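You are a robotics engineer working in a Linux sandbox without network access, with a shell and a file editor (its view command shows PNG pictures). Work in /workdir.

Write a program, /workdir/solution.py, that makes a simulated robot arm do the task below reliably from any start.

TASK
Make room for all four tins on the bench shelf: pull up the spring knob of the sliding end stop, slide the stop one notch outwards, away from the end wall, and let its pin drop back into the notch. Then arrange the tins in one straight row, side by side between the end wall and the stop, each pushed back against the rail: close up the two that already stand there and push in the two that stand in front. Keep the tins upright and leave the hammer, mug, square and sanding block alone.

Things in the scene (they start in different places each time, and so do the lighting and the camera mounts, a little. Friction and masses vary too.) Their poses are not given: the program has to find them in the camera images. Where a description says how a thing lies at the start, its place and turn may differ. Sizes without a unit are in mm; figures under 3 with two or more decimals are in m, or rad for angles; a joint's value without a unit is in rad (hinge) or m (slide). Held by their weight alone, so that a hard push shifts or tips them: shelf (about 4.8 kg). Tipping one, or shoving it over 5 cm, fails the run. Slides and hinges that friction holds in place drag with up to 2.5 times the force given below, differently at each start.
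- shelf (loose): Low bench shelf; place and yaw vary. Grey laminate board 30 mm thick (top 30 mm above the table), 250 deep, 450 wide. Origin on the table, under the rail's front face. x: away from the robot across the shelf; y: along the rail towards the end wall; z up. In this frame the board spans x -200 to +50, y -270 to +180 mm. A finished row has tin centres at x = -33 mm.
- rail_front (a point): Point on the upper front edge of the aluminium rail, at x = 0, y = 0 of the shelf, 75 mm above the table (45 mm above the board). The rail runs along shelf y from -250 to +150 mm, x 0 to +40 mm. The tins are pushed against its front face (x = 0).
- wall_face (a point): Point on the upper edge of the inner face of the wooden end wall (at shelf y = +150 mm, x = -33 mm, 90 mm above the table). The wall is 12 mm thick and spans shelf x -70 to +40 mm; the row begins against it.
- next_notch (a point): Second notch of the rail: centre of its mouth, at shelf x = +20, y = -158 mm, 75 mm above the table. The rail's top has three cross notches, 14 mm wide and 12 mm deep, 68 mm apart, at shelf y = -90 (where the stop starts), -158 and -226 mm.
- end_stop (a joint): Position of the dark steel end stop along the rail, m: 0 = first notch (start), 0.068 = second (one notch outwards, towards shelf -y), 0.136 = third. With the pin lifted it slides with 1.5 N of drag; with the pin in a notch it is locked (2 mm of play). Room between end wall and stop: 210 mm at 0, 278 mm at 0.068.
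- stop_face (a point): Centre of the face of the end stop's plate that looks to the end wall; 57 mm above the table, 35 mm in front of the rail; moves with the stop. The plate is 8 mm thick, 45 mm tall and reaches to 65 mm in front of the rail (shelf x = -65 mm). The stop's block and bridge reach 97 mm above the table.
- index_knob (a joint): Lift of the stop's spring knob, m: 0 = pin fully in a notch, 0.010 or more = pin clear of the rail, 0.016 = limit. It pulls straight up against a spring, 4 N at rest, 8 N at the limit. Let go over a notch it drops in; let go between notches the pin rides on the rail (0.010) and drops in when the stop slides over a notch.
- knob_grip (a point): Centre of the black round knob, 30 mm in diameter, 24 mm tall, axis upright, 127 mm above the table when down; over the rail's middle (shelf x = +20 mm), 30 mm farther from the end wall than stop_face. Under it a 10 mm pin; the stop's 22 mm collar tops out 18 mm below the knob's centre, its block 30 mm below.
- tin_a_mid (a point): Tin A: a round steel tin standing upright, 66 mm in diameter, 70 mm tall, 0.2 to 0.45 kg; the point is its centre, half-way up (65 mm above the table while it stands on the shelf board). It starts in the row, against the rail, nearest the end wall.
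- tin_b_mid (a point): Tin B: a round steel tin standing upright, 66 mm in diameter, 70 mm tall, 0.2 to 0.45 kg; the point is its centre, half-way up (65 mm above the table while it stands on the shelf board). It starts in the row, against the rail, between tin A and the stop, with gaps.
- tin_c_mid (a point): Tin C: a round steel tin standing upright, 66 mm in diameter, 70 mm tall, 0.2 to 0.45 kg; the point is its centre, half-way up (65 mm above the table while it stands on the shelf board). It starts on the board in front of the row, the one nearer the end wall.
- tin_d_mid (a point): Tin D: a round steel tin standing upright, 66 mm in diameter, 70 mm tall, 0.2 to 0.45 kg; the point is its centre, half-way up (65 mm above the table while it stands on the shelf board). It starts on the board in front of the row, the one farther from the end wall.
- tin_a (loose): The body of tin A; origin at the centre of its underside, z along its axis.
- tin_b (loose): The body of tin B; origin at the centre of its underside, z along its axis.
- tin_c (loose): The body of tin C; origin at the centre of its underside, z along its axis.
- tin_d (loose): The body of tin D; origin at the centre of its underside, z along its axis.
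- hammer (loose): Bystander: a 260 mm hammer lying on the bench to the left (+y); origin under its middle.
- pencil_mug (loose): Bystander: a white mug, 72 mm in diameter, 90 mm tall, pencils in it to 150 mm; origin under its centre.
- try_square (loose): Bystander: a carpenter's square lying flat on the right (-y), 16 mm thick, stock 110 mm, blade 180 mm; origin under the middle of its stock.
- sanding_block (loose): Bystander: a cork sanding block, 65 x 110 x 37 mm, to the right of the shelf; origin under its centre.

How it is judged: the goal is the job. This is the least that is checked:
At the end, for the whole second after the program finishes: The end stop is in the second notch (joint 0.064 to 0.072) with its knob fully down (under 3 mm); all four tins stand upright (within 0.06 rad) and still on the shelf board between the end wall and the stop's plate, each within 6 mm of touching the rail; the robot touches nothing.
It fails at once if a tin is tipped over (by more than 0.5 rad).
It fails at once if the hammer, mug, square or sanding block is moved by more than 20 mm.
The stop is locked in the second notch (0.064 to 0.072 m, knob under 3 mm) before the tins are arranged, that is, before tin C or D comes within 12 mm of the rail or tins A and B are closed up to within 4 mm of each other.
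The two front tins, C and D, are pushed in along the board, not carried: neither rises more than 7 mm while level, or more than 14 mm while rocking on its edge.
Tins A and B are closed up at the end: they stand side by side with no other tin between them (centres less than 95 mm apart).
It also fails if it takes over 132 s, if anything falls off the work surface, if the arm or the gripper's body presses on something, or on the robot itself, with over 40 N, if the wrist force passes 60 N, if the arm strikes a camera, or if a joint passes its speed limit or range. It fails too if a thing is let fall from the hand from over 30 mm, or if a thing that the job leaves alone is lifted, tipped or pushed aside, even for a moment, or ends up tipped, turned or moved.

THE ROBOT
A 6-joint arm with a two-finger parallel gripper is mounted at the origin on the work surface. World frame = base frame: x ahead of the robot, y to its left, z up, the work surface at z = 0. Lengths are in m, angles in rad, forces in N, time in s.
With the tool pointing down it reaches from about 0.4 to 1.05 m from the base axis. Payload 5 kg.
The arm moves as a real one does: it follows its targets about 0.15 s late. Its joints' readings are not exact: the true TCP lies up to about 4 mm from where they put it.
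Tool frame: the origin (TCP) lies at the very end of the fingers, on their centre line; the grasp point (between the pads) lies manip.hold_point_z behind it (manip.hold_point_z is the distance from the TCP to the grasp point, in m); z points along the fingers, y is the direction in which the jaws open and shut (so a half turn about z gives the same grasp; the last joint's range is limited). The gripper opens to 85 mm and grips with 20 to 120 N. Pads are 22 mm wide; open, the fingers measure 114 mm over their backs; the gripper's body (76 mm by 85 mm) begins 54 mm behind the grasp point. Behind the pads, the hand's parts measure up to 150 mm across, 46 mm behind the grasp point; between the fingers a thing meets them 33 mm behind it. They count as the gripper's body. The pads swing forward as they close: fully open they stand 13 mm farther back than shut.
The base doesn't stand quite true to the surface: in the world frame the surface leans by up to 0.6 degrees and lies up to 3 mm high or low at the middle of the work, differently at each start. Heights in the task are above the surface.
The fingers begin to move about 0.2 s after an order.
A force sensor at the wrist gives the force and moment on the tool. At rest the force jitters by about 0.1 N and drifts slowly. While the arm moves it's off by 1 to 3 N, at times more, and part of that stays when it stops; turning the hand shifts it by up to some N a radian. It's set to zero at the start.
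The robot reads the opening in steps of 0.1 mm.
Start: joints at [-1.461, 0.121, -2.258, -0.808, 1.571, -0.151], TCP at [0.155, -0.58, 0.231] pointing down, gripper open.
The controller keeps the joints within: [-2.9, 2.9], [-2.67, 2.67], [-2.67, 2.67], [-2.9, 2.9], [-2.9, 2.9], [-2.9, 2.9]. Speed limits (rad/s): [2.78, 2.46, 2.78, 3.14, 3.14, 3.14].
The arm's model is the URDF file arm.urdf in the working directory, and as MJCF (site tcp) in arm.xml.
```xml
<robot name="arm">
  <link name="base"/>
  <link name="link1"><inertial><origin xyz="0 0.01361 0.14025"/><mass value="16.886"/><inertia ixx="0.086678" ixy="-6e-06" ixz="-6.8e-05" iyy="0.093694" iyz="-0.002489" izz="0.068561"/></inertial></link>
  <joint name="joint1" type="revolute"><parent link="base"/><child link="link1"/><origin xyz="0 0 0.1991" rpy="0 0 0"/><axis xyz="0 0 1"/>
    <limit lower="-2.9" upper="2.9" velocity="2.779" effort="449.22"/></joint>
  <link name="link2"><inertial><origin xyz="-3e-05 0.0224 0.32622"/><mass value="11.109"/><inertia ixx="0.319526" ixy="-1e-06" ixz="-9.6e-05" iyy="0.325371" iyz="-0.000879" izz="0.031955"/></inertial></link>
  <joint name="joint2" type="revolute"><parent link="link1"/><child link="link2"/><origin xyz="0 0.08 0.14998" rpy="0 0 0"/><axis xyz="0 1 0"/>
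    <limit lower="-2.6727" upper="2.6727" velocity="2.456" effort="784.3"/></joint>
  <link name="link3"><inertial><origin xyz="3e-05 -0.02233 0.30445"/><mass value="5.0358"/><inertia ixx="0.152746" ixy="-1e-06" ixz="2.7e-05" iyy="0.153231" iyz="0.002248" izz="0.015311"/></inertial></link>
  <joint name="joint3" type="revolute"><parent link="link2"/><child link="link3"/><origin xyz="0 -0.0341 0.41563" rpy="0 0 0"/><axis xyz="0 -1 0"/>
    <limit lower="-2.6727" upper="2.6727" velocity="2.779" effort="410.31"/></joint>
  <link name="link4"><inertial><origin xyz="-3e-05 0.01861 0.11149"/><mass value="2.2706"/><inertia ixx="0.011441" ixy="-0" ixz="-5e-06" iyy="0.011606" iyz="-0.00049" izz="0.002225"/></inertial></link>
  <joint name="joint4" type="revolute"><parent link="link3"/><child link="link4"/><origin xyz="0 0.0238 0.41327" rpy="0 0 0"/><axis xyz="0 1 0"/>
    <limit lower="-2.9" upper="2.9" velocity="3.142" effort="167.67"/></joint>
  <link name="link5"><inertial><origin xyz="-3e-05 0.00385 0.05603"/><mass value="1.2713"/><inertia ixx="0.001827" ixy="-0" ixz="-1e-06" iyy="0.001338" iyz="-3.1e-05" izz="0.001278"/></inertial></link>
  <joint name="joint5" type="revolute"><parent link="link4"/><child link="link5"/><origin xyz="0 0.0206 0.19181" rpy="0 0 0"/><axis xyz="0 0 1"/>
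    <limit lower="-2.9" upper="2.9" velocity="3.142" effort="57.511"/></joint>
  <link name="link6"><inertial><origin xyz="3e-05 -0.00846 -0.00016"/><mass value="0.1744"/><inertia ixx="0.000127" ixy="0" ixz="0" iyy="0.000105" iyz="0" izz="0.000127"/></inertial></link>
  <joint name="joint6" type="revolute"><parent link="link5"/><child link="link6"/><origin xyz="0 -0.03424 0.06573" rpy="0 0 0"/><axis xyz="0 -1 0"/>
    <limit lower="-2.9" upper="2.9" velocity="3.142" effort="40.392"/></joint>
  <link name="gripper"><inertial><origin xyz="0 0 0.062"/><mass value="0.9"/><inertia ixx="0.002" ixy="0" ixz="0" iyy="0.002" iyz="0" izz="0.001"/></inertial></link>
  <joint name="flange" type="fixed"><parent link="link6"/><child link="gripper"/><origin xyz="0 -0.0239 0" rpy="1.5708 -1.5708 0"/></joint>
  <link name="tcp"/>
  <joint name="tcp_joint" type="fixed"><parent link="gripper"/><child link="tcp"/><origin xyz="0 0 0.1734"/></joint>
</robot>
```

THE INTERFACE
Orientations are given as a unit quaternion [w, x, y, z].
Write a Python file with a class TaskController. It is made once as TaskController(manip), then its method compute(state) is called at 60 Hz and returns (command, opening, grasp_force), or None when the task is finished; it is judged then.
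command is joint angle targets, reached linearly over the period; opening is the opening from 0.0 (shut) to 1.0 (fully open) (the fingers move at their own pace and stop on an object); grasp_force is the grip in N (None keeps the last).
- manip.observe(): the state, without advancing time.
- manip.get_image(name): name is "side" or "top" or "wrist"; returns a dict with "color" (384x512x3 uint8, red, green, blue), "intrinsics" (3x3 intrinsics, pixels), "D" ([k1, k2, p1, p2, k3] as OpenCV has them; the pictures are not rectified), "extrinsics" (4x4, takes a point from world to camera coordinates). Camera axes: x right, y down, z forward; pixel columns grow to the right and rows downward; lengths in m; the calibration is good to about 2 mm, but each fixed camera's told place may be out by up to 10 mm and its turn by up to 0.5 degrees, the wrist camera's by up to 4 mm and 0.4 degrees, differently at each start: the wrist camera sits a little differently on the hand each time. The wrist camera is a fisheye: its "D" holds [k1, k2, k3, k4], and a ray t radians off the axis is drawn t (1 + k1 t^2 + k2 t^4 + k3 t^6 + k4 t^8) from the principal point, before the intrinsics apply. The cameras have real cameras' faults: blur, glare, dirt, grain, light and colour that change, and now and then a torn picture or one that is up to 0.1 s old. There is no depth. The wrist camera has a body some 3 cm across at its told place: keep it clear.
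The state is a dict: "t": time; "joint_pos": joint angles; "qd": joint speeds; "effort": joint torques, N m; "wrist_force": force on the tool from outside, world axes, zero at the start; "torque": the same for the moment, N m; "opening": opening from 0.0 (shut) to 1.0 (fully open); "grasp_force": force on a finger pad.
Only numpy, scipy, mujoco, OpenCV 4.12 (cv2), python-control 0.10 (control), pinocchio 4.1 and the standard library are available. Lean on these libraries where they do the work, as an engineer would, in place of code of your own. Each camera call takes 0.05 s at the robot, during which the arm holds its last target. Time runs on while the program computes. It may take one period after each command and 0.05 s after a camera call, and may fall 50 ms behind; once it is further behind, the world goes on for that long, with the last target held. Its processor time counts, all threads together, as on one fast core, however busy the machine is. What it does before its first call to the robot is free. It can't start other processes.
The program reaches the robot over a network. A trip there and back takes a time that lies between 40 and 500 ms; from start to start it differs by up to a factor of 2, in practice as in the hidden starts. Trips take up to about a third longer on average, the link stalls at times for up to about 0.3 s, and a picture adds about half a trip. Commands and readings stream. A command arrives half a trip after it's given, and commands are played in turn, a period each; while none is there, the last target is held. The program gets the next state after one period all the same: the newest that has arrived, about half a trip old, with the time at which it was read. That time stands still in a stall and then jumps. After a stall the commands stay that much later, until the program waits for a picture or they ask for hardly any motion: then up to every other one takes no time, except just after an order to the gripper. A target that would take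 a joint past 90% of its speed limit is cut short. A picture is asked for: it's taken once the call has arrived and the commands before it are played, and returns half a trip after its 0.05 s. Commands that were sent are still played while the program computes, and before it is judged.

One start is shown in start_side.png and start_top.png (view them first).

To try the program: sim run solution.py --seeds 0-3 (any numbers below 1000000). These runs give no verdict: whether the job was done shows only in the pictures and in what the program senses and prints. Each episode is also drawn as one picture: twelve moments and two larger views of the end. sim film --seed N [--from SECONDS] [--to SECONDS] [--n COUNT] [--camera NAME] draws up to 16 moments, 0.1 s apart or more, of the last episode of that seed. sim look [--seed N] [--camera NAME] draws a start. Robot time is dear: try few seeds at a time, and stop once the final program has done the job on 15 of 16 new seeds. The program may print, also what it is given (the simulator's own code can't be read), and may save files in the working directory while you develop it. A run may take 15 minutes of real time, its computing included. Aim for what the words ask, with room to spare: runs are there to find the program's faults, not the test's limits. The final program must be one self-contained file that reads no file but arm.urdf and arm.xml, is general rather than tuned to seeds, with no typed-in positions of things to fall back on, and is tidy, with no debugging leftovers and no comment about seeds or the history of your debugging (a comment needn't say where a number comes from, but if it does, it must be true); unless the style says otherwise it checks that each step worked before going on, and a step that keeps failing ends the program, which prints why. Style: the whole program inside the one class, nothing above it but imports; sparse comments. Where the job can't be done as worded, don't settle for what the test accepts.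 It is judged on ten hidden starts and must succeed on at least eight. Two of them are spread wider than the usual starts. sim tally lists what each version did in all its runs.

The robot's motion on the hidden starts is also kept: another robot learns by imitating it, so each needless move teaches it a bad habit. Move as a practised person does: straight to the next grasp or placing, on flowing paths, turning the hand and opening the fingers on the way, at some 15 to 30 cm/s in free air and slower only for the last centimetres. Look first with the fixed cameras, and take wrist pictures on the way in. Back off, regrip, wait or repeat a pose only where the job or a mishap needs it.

View /workdir/start_side.png

View /workdir/start_top.png

```bash
cd /workdir; ls -la; cat arm.xml; sim --help; nproc; python -V
```

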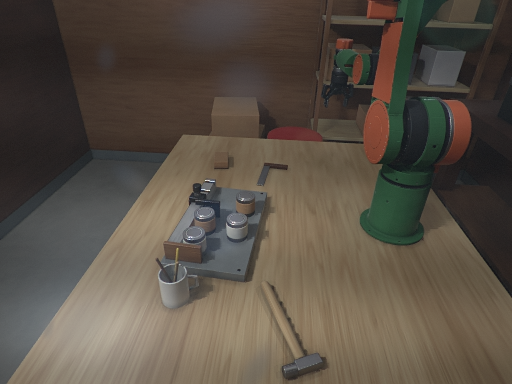

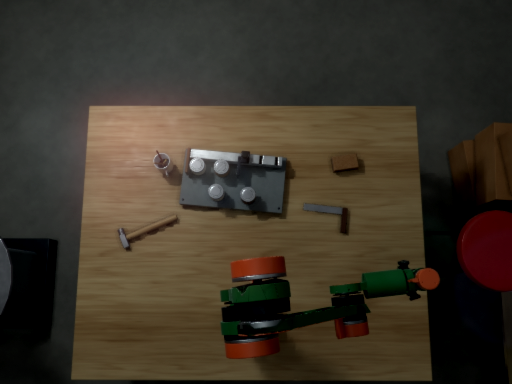

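```text
total 416
drwxr-xr-x  3 agent agent   4096 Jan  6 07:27 .
drwxr-xr-x 23 root  root    4096 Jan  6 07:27 ..
-rw-r--r--  1 agent agent   3063 Jan  1  1970 arm.urdf
-rw-r--r--  1 agent agent   2095 Jan  1  1970 arm.xml
drwxr-xr-x  2 agent agent   4096 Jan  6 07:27 pics
-rw-r--r--  1 agent agent 231817 Jan  1  1970 start_side.png
-rw-r--r--  1 agent agent 169204 Jan  1  1970 start_top.png
<mujoco model="arm">
  <compiler angle="radian" eulerseq="XYZ"/>
  <worldbody>
    <body name="link1" pos="0 0 0.1991" euler="0 0 0">
      <joint name="joint1" axis="0 0 1" range="-2.9 2.9" armature="20.9"/>
      <inertial pos="0 0.01361 0.14025" mass="16.886" fullinertia="0.086678 0.093694 0.068561 -6e-06 -6.8e-05 -0.002489"/>
      <body name="link2" pos="0 0.08 0.14998" euler="0 0 0">
        <joint name="joint2" axis="0 1 0" range="-2.6727 2.6727" armature="64"/>
        <inertial pos="-3e-05 0.0224 0.32622" mass="11.109" fullinertia="0.319526 0.325371 0.031955 -1e-06 -9.6e-05 -0.000879"/>
        <body name="link3" pos="0 -0.0341 0.41563" euler="0 0 0">
          <joint name="joint3" axis="0 -1 0" range="-2.6727 2.6727" armature="19.4"/>
          <inertial pos="3e-05 -0.02233 0.30445" mass="5.0358" fullinertia="0.152746 0.153231 0.015311 -1e-06 2.7e-05 0.002248"/>
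          <body name="link4" pos="0 0.0238 0.41327" euler="0 0 0">
            <joint name="joint4" axis="0 1 0" range="-2.9 2.9" armature="2.44"/>
            <inertial pos="-3e-05 0.01861 0.11149" mass="2.2706" fullinertia="0.011441 0.011606 0.002225 -0 -5e-06 -0.00049"/>
            <body name="link5" pos="0 0.0206 0.19181" euler="0 0 0">
              <joint name="joint5" axis="0 0 1" range="-2.9 2.9" armature="0.493"/>
              <inertial pos="-3e-05 0.00385 0.05603" mass="1.2713" fullinertia="0.001827 0.001338 0.001278 -0 -1e-06 -3.1e-05"/>
              <body name="link6" pos="0 -0.03424 0.06573" euler="0 0 0">
                <joint name="joint6" axis="0 -1 0" range="-2.9 2.9" armature="0.334"/>
                <inertial pos="3e-05 -0.00846 -0.00016" mass="0.1744" fullinertia="0.000127 0.000105 0.000127 0 0 0"/>
                <body name="gripper" pos="0 -0.0239 0" euler="1.5708 -1.5708 0">
                  <inertial pos="0 0 0.062" mass="0.9" diaginertia="0.002 0.002 0.001"/>
                  <site name="tcp" pos="0 0 0.1734"/>
                </body>
              </body>
            </body>
          </body>
        </body>
      </body>
    </body>
  </worldbody>
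</mujoco>usage: sim [-h] {run,look,film,tally} ...

positional arguments:
  {run,look,film,tally}

options:
  -h, --help            show this help message and exit
4
Python 3.13.15
```

```bash
cd /workdir; sim run --help; sim look --help; sim film --help; sim tally --help; ls pics; sim look --seed 1; sim look --seed 1 --camera wrist; ls pics
```

```bash
cd /workdir; python -c "
import cv2
a=cv2.imread('start_top.png');b=cv2.imread('start_side.png')
a=cv2.resize(a[130:230,165:305],None,fx=7,fy=7,interpolation=cv2.INTER_CUBIC)
b=cv2.resize(b[165:295,145:285],None,fx=7,fy=7,interpolation=cv2.INTER_CUBIC)
cv2.imwrite('/tmp/z.png',cv2.vconcat([a,b]))"
```

View /tmp/z.png

```text
usage: sim run [-h] [--seeds SEEDS] [--film] program

positional arguments:
  program

options:
  -h, --help     show this help message and exit
  --seeds SEEDS
  --film
usage: sim look [-h] [--seed SEED] [--camera CAMERA]

options:
  -h, --help       show this help message and exit
  --seed SEED
  --camera CAMERA
usage: sim film [-h] [--seed SEED] [--from START] [--to STOP] [--n N]
                [--camera CAMERA]

options:
  -h, --help       show this help message and exit
  --seed SEED
  --from START
  --to STOP
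  --n N
  --camera CAMERA
usage: sim tally [-h] [program]

positional arguments:
  program

options:
  -h, --help  show this help message and exit
picture: /workdir/pics/look_1.png
picture: /workdir/pics/look_2.png
look_1.png
look_2.png
```

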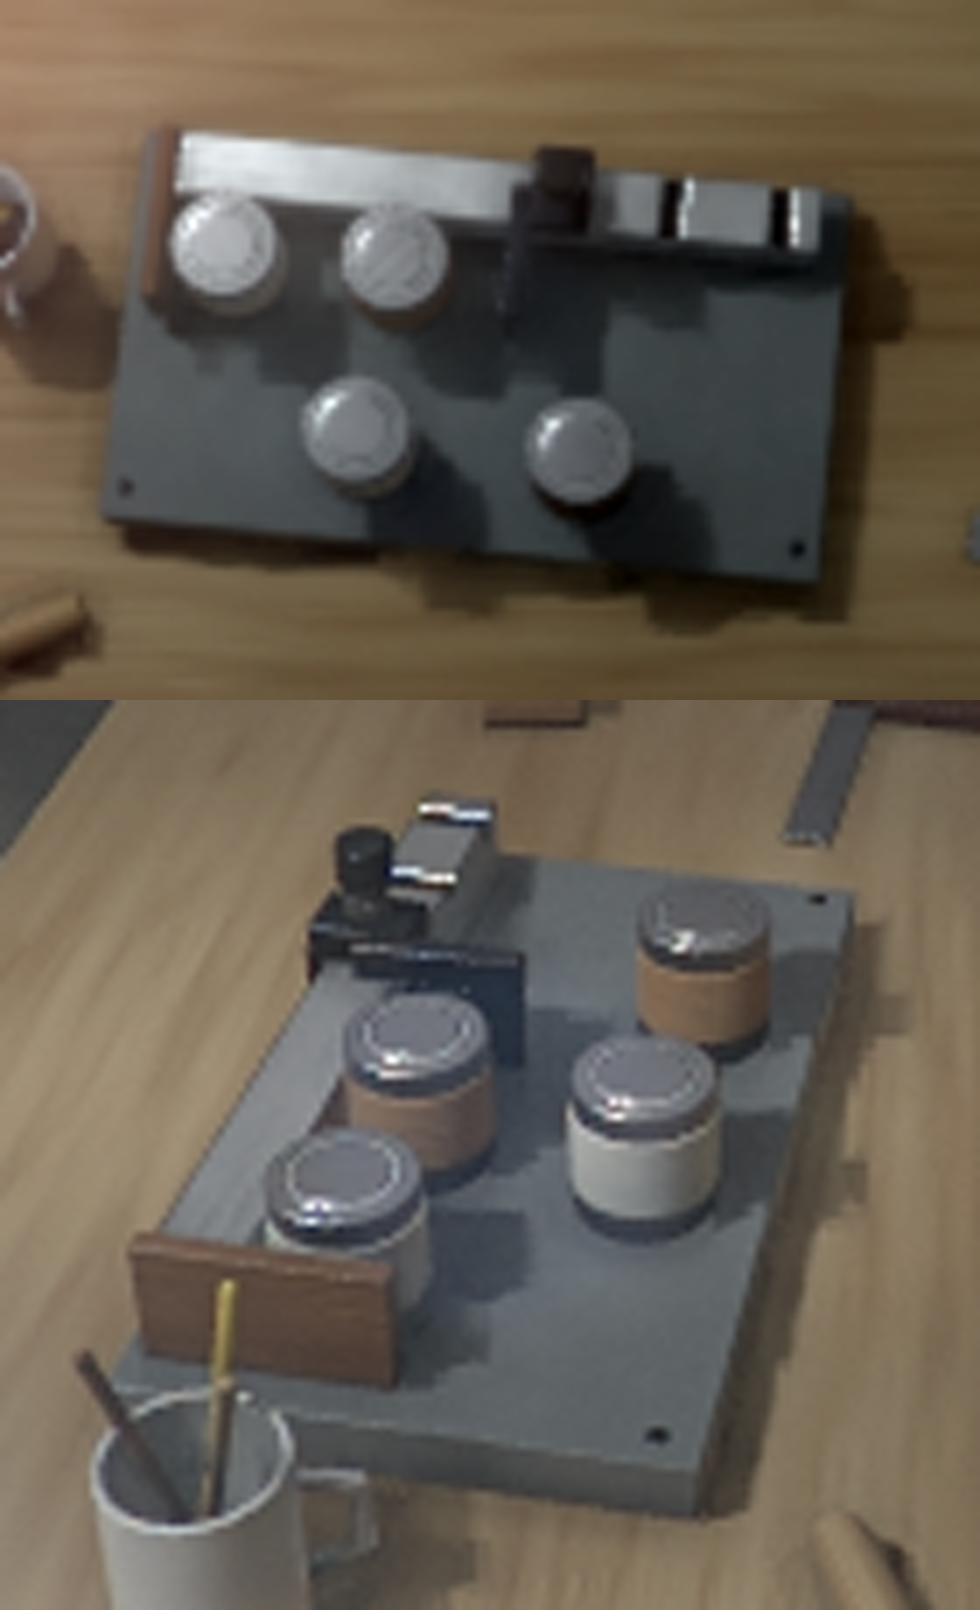

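View /workdir/pics/look_1.png

View /workdir/pics/look_2.png

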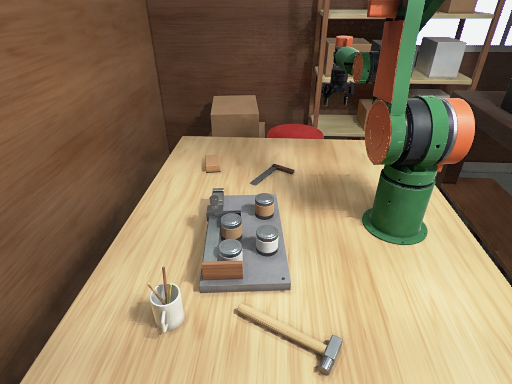

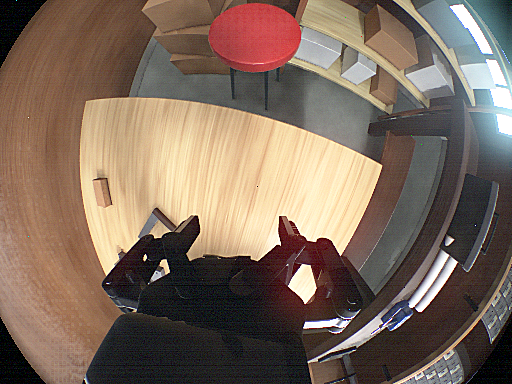

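```bash
cd /workdir; mkdir -p dev data; cat > dev/probe.py <<'E'
import numpy as np, pickle, time, os, glob
class TaskController:
    def __init__(s, manip):
        s.m=manip; s.n=0
        print('hold', manip.hold_point_z, [a for a in dir(manip) if not a.startswith('_')])
    def compute(s, st):
        if s.n==0:
            print(st); s.q=np.array(st['joint_pos'])
            d={'st':st}
            for c in ('top','side','wrist'):
                d[c]=s.m.get_image(c); print(c, s.m.observe()['t'], {k:v for k,v in d[c].items() if k!='color'})
            k=len(glob.glob('data/probe*'))
            pickle.dump(d,open(f'data/probe{k}.pkl','wb'))
        s.n+=1
        if s.n>3: return None
        print(st['t'])
        return s.q,1.0,None
E
time sim run dev/probe.py --seeds 0-1; ls data pics
```

```bash
cd /workdir; for s in 2 3 4 5 6 7 8 9 10 11 12 13; do sim look --seed $s --camera top; done; python -c "
import cv2,glob,os
f=sorted(glob.glob('pics/look_*.png'),key=lambda p:int(p.split('_')[1][:-4]))[-12:]
im=[cv2.resize(cv2.imread(p)[90:260,110:370],None,fx=2,fy=2,interpolation=cv2.INTER_CUBIC) for p in f]
cv2.imwrite('/tmp/z.png',cv2.vconcat([cv2.hconcat(im[i:i+3]) for i in range(0,12,3)]))"
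```

View /tmp/z.png

```text
seed 0: ran (3.28 s)
  peaks (forces smoothed over 0.04 s; joint_speed as a share of its limit): {'wrist_N': 0.04, 'joint_speed': 0.0}
  printed:
    hold 0.0187 ['PlanningError', 'get_image', 'hold_point_z', 'observe']
    {'t': 0.0, 'joint_pos': array([-1.46110463,  0.12126716, -2.25866237, -0.80824847,  1.57080013,
           -0.15111549]), 'qd': array([ 6.68795497e-04, -3.94337146e-04, -1.43291004e-03, -7.52960900e-04,
           -1.36136906e-03,  2.27086871e-06]), 'effort': array([-6.27286010e-02, -5.20761963e+01,  3.18388770e+01, -1.00190525e+01,
           -1.30082296e-02,  2.49848993e-02]), 'wrist_force': array([0., 0., 0.]), 'torque': array([-9.01470852e-05, -1.26839829e-03,  7.67267315e-04]), 'grasp_force': 0.0, 'opening': 0.9993208430913348}
    top 0.3833 {'intrinsics': array([[489.25866667,   0.        , 254.732     ],
           [  0.        , 488.91733333, 195.51066667],
           [  0.        ,   0.        ,   1.        ]]), 'D': array([0., 0., 0., 0., 0.]), 'extrinsics': array([[ 0.00806008, -0.99995909, -0.00410463, -0.01702084],
           [-0.98389538, -0.00719748, -0.17860036,  0.50683648],
           [ 0.17856351,  0.00547806, -0.98391314,  2.06782242],
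           [ 0.        ,  0.        ,  0.        ,  1.        ]])}
    side 1.0 {'intrinsics': array([[332.05866667,   0.        , 255.5       ],
           [  0.        , 332.05866667, 191.5       ],
           [  0.        ,   0.        ,   1.        ]]), 'D': array([-0.,  0.,  0.,  0.,  0.]), 'extrinsics': array([[-0.99481247, -0.10171574, -0.00143431,  0.49803714],
           [-0.05431299,  0.54301461, -0.83796494,  0.11410672],
           [ 0.08601307, -0.83354007, -0.54572219,  1.15709396],
           [ 0.        ,  0.        ,  0.        ,  1.        ]])}
    wrist 1.5333 {'intrinsics': array([[138.37333333,   0.        , 255.5       ],
           [  0.        , 138.37333333, 191.5       ],
           [  0.        ,   0.        ,   1.        ]]), 'D': array([ 0.1158, -0.0274,  0.    ,  0.    ]), 'extrinsics': array([[-9.65909642e-01, -2.58878485e-01, -7.02627103e-04,
            -1.62668659e-02],
           [-2.48949326e-01,  9.28111301e-01,  2.76827829e-01,
             5.41273320e-01],
           [-7.10126529e-02,  2.67565588e-01, -9.60919278e-01,
             5.44275820e-01],
           [ 0.00000000e+00,  0.00000000e+00,  0.00000000e+00,
             1.00000000e+00]])}
    0.0
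    1.55
    1.55
seed 1: ran (3.42 s)
  peaks (forces smoothed over 0.04 s; joint_speed as a share of its limit): {'wrist_N': 0.03, 'joint_speed': 0.0}
  printed:
    hold 0.0187 ['PlanningError', 'get_image', 'hold_point_z', 'observe']
    {'t': 0.0, 'joint_pos': array([-1.46110195,  0.12127712, -2.25809923, -0.80800943,  1.57080141,
           -0.15109665]), 'qd': array([-0.0003312 ,  0.00027174, -0.00107862, -0.00067897,  0.00137838,
            0.00119196]), 'effort': array([  0.39838391, -40.38852696,  39.5887713 ,  -8.40118167,
             0.06460964,   0.05800788]), 'wrist_force': array([0., 0., 0.]), 'torque': array([0.01470146, 0.00980041, 0.00553967]), 'grasp_force': 0.0, 'opening': 0.9993208430913348}
    top 0.4417 {'intrinsics': array([[489.25866667,   0.        , 254.732     ],
           [  0.        , 488.91733333, 195.51066667],
           [  0.        ,   0.        ,   1.        ]]), 'D': array([0., 0., 0., 0., 0.]), 'extrinsics': array([[ 0.01436733, -0.99982496,  0.01198463, -0.01677823],
           [-0.98446232, -0.01624237, -0.17484314,  0.50686486],
           [ 0.17500719, -0.00928639, -0.98452336,  2.04680594],
           [ 0.        ,  0.        ,  0.        ,  1.        ]])}
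    side 1.0083 {'intrinsics': array([[332.05866667,   0.        , 255.5       ],
           [  0.        , 332.05866667, 191.5       ],
           [  0.        ,   0.        ,   1.        ]]), 'D': array([-0.,  0.,  0.,  0.,  0.]), 'extrinsics': array([[-0.99768965, -0.06748353,  0.0078315 ,  0.48235086],
           [-0.04249441,  0.52995545, -0.84696012,  0.11857553],
           [ 0.05300551, -0.84533614, -0.53159875,  1.16511845],
           [ 0.        ,  0.        ,  0.        ,  1.        ]])}
    wrist 1.5917 {'intrinsics': array([[138.37333333,   0.        , 255.5       ],
           [  0.        , 138.37333333, 191.5       ],
           [  0.        ,   0.        ,   1.        ]]), 'D': array([ 0.1158, -0.0274,  0.    ,  0.    ]), 'extrinsics': array([[-9.65910858e-01, -2.58873928e-01, -7.09359681e-04,
            -1.62936423e-02],
           [-2.48943393e-01,  9.28099348e-01,  2.76873234e-01,
             5.41431584e-01],
           [-7.10169054e-02,  2.67611453e-01, -9.60906192e-01,
             5.44394602e-01],
           [ 0.00000000e+00,  0.00000000e+00,  0.00000000e+00,
             1.00000000e+00]])}
    0.0
    1.6
    1.6167
seed 0 drawn, picture: /workdir/pics/film_2_0.png
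seed 1 drawn, picture: /workdir/pics/film_2_1.png
2 run
data:
probe0.pkl
probe1.pkl

pics:
film_2_0.png
film_2_1.png
look_1.png
look_2.png

real	0m25.283s
user	0m0.063s
sys	0m0.036s
```

```text
picture: /workdir/pics/look_3.png
picture: /workdir/pics/look_4.png
picture: /workdir/pics/look_5.png
picture: /workdir/pics/look_6.png
picture: /workdir/pics/look_7.png
picture: /workdir/pics/look_8.png
picture: /workdir/pics/look_9.png
picture: /workdir/pics/look_10.png
picture: /workdir/pics/look_11.png
picture: /workdir/pics/look_12.png
picture: /workdir/pics/look_13.png
picture: /workdir/pics/look_14.png
```

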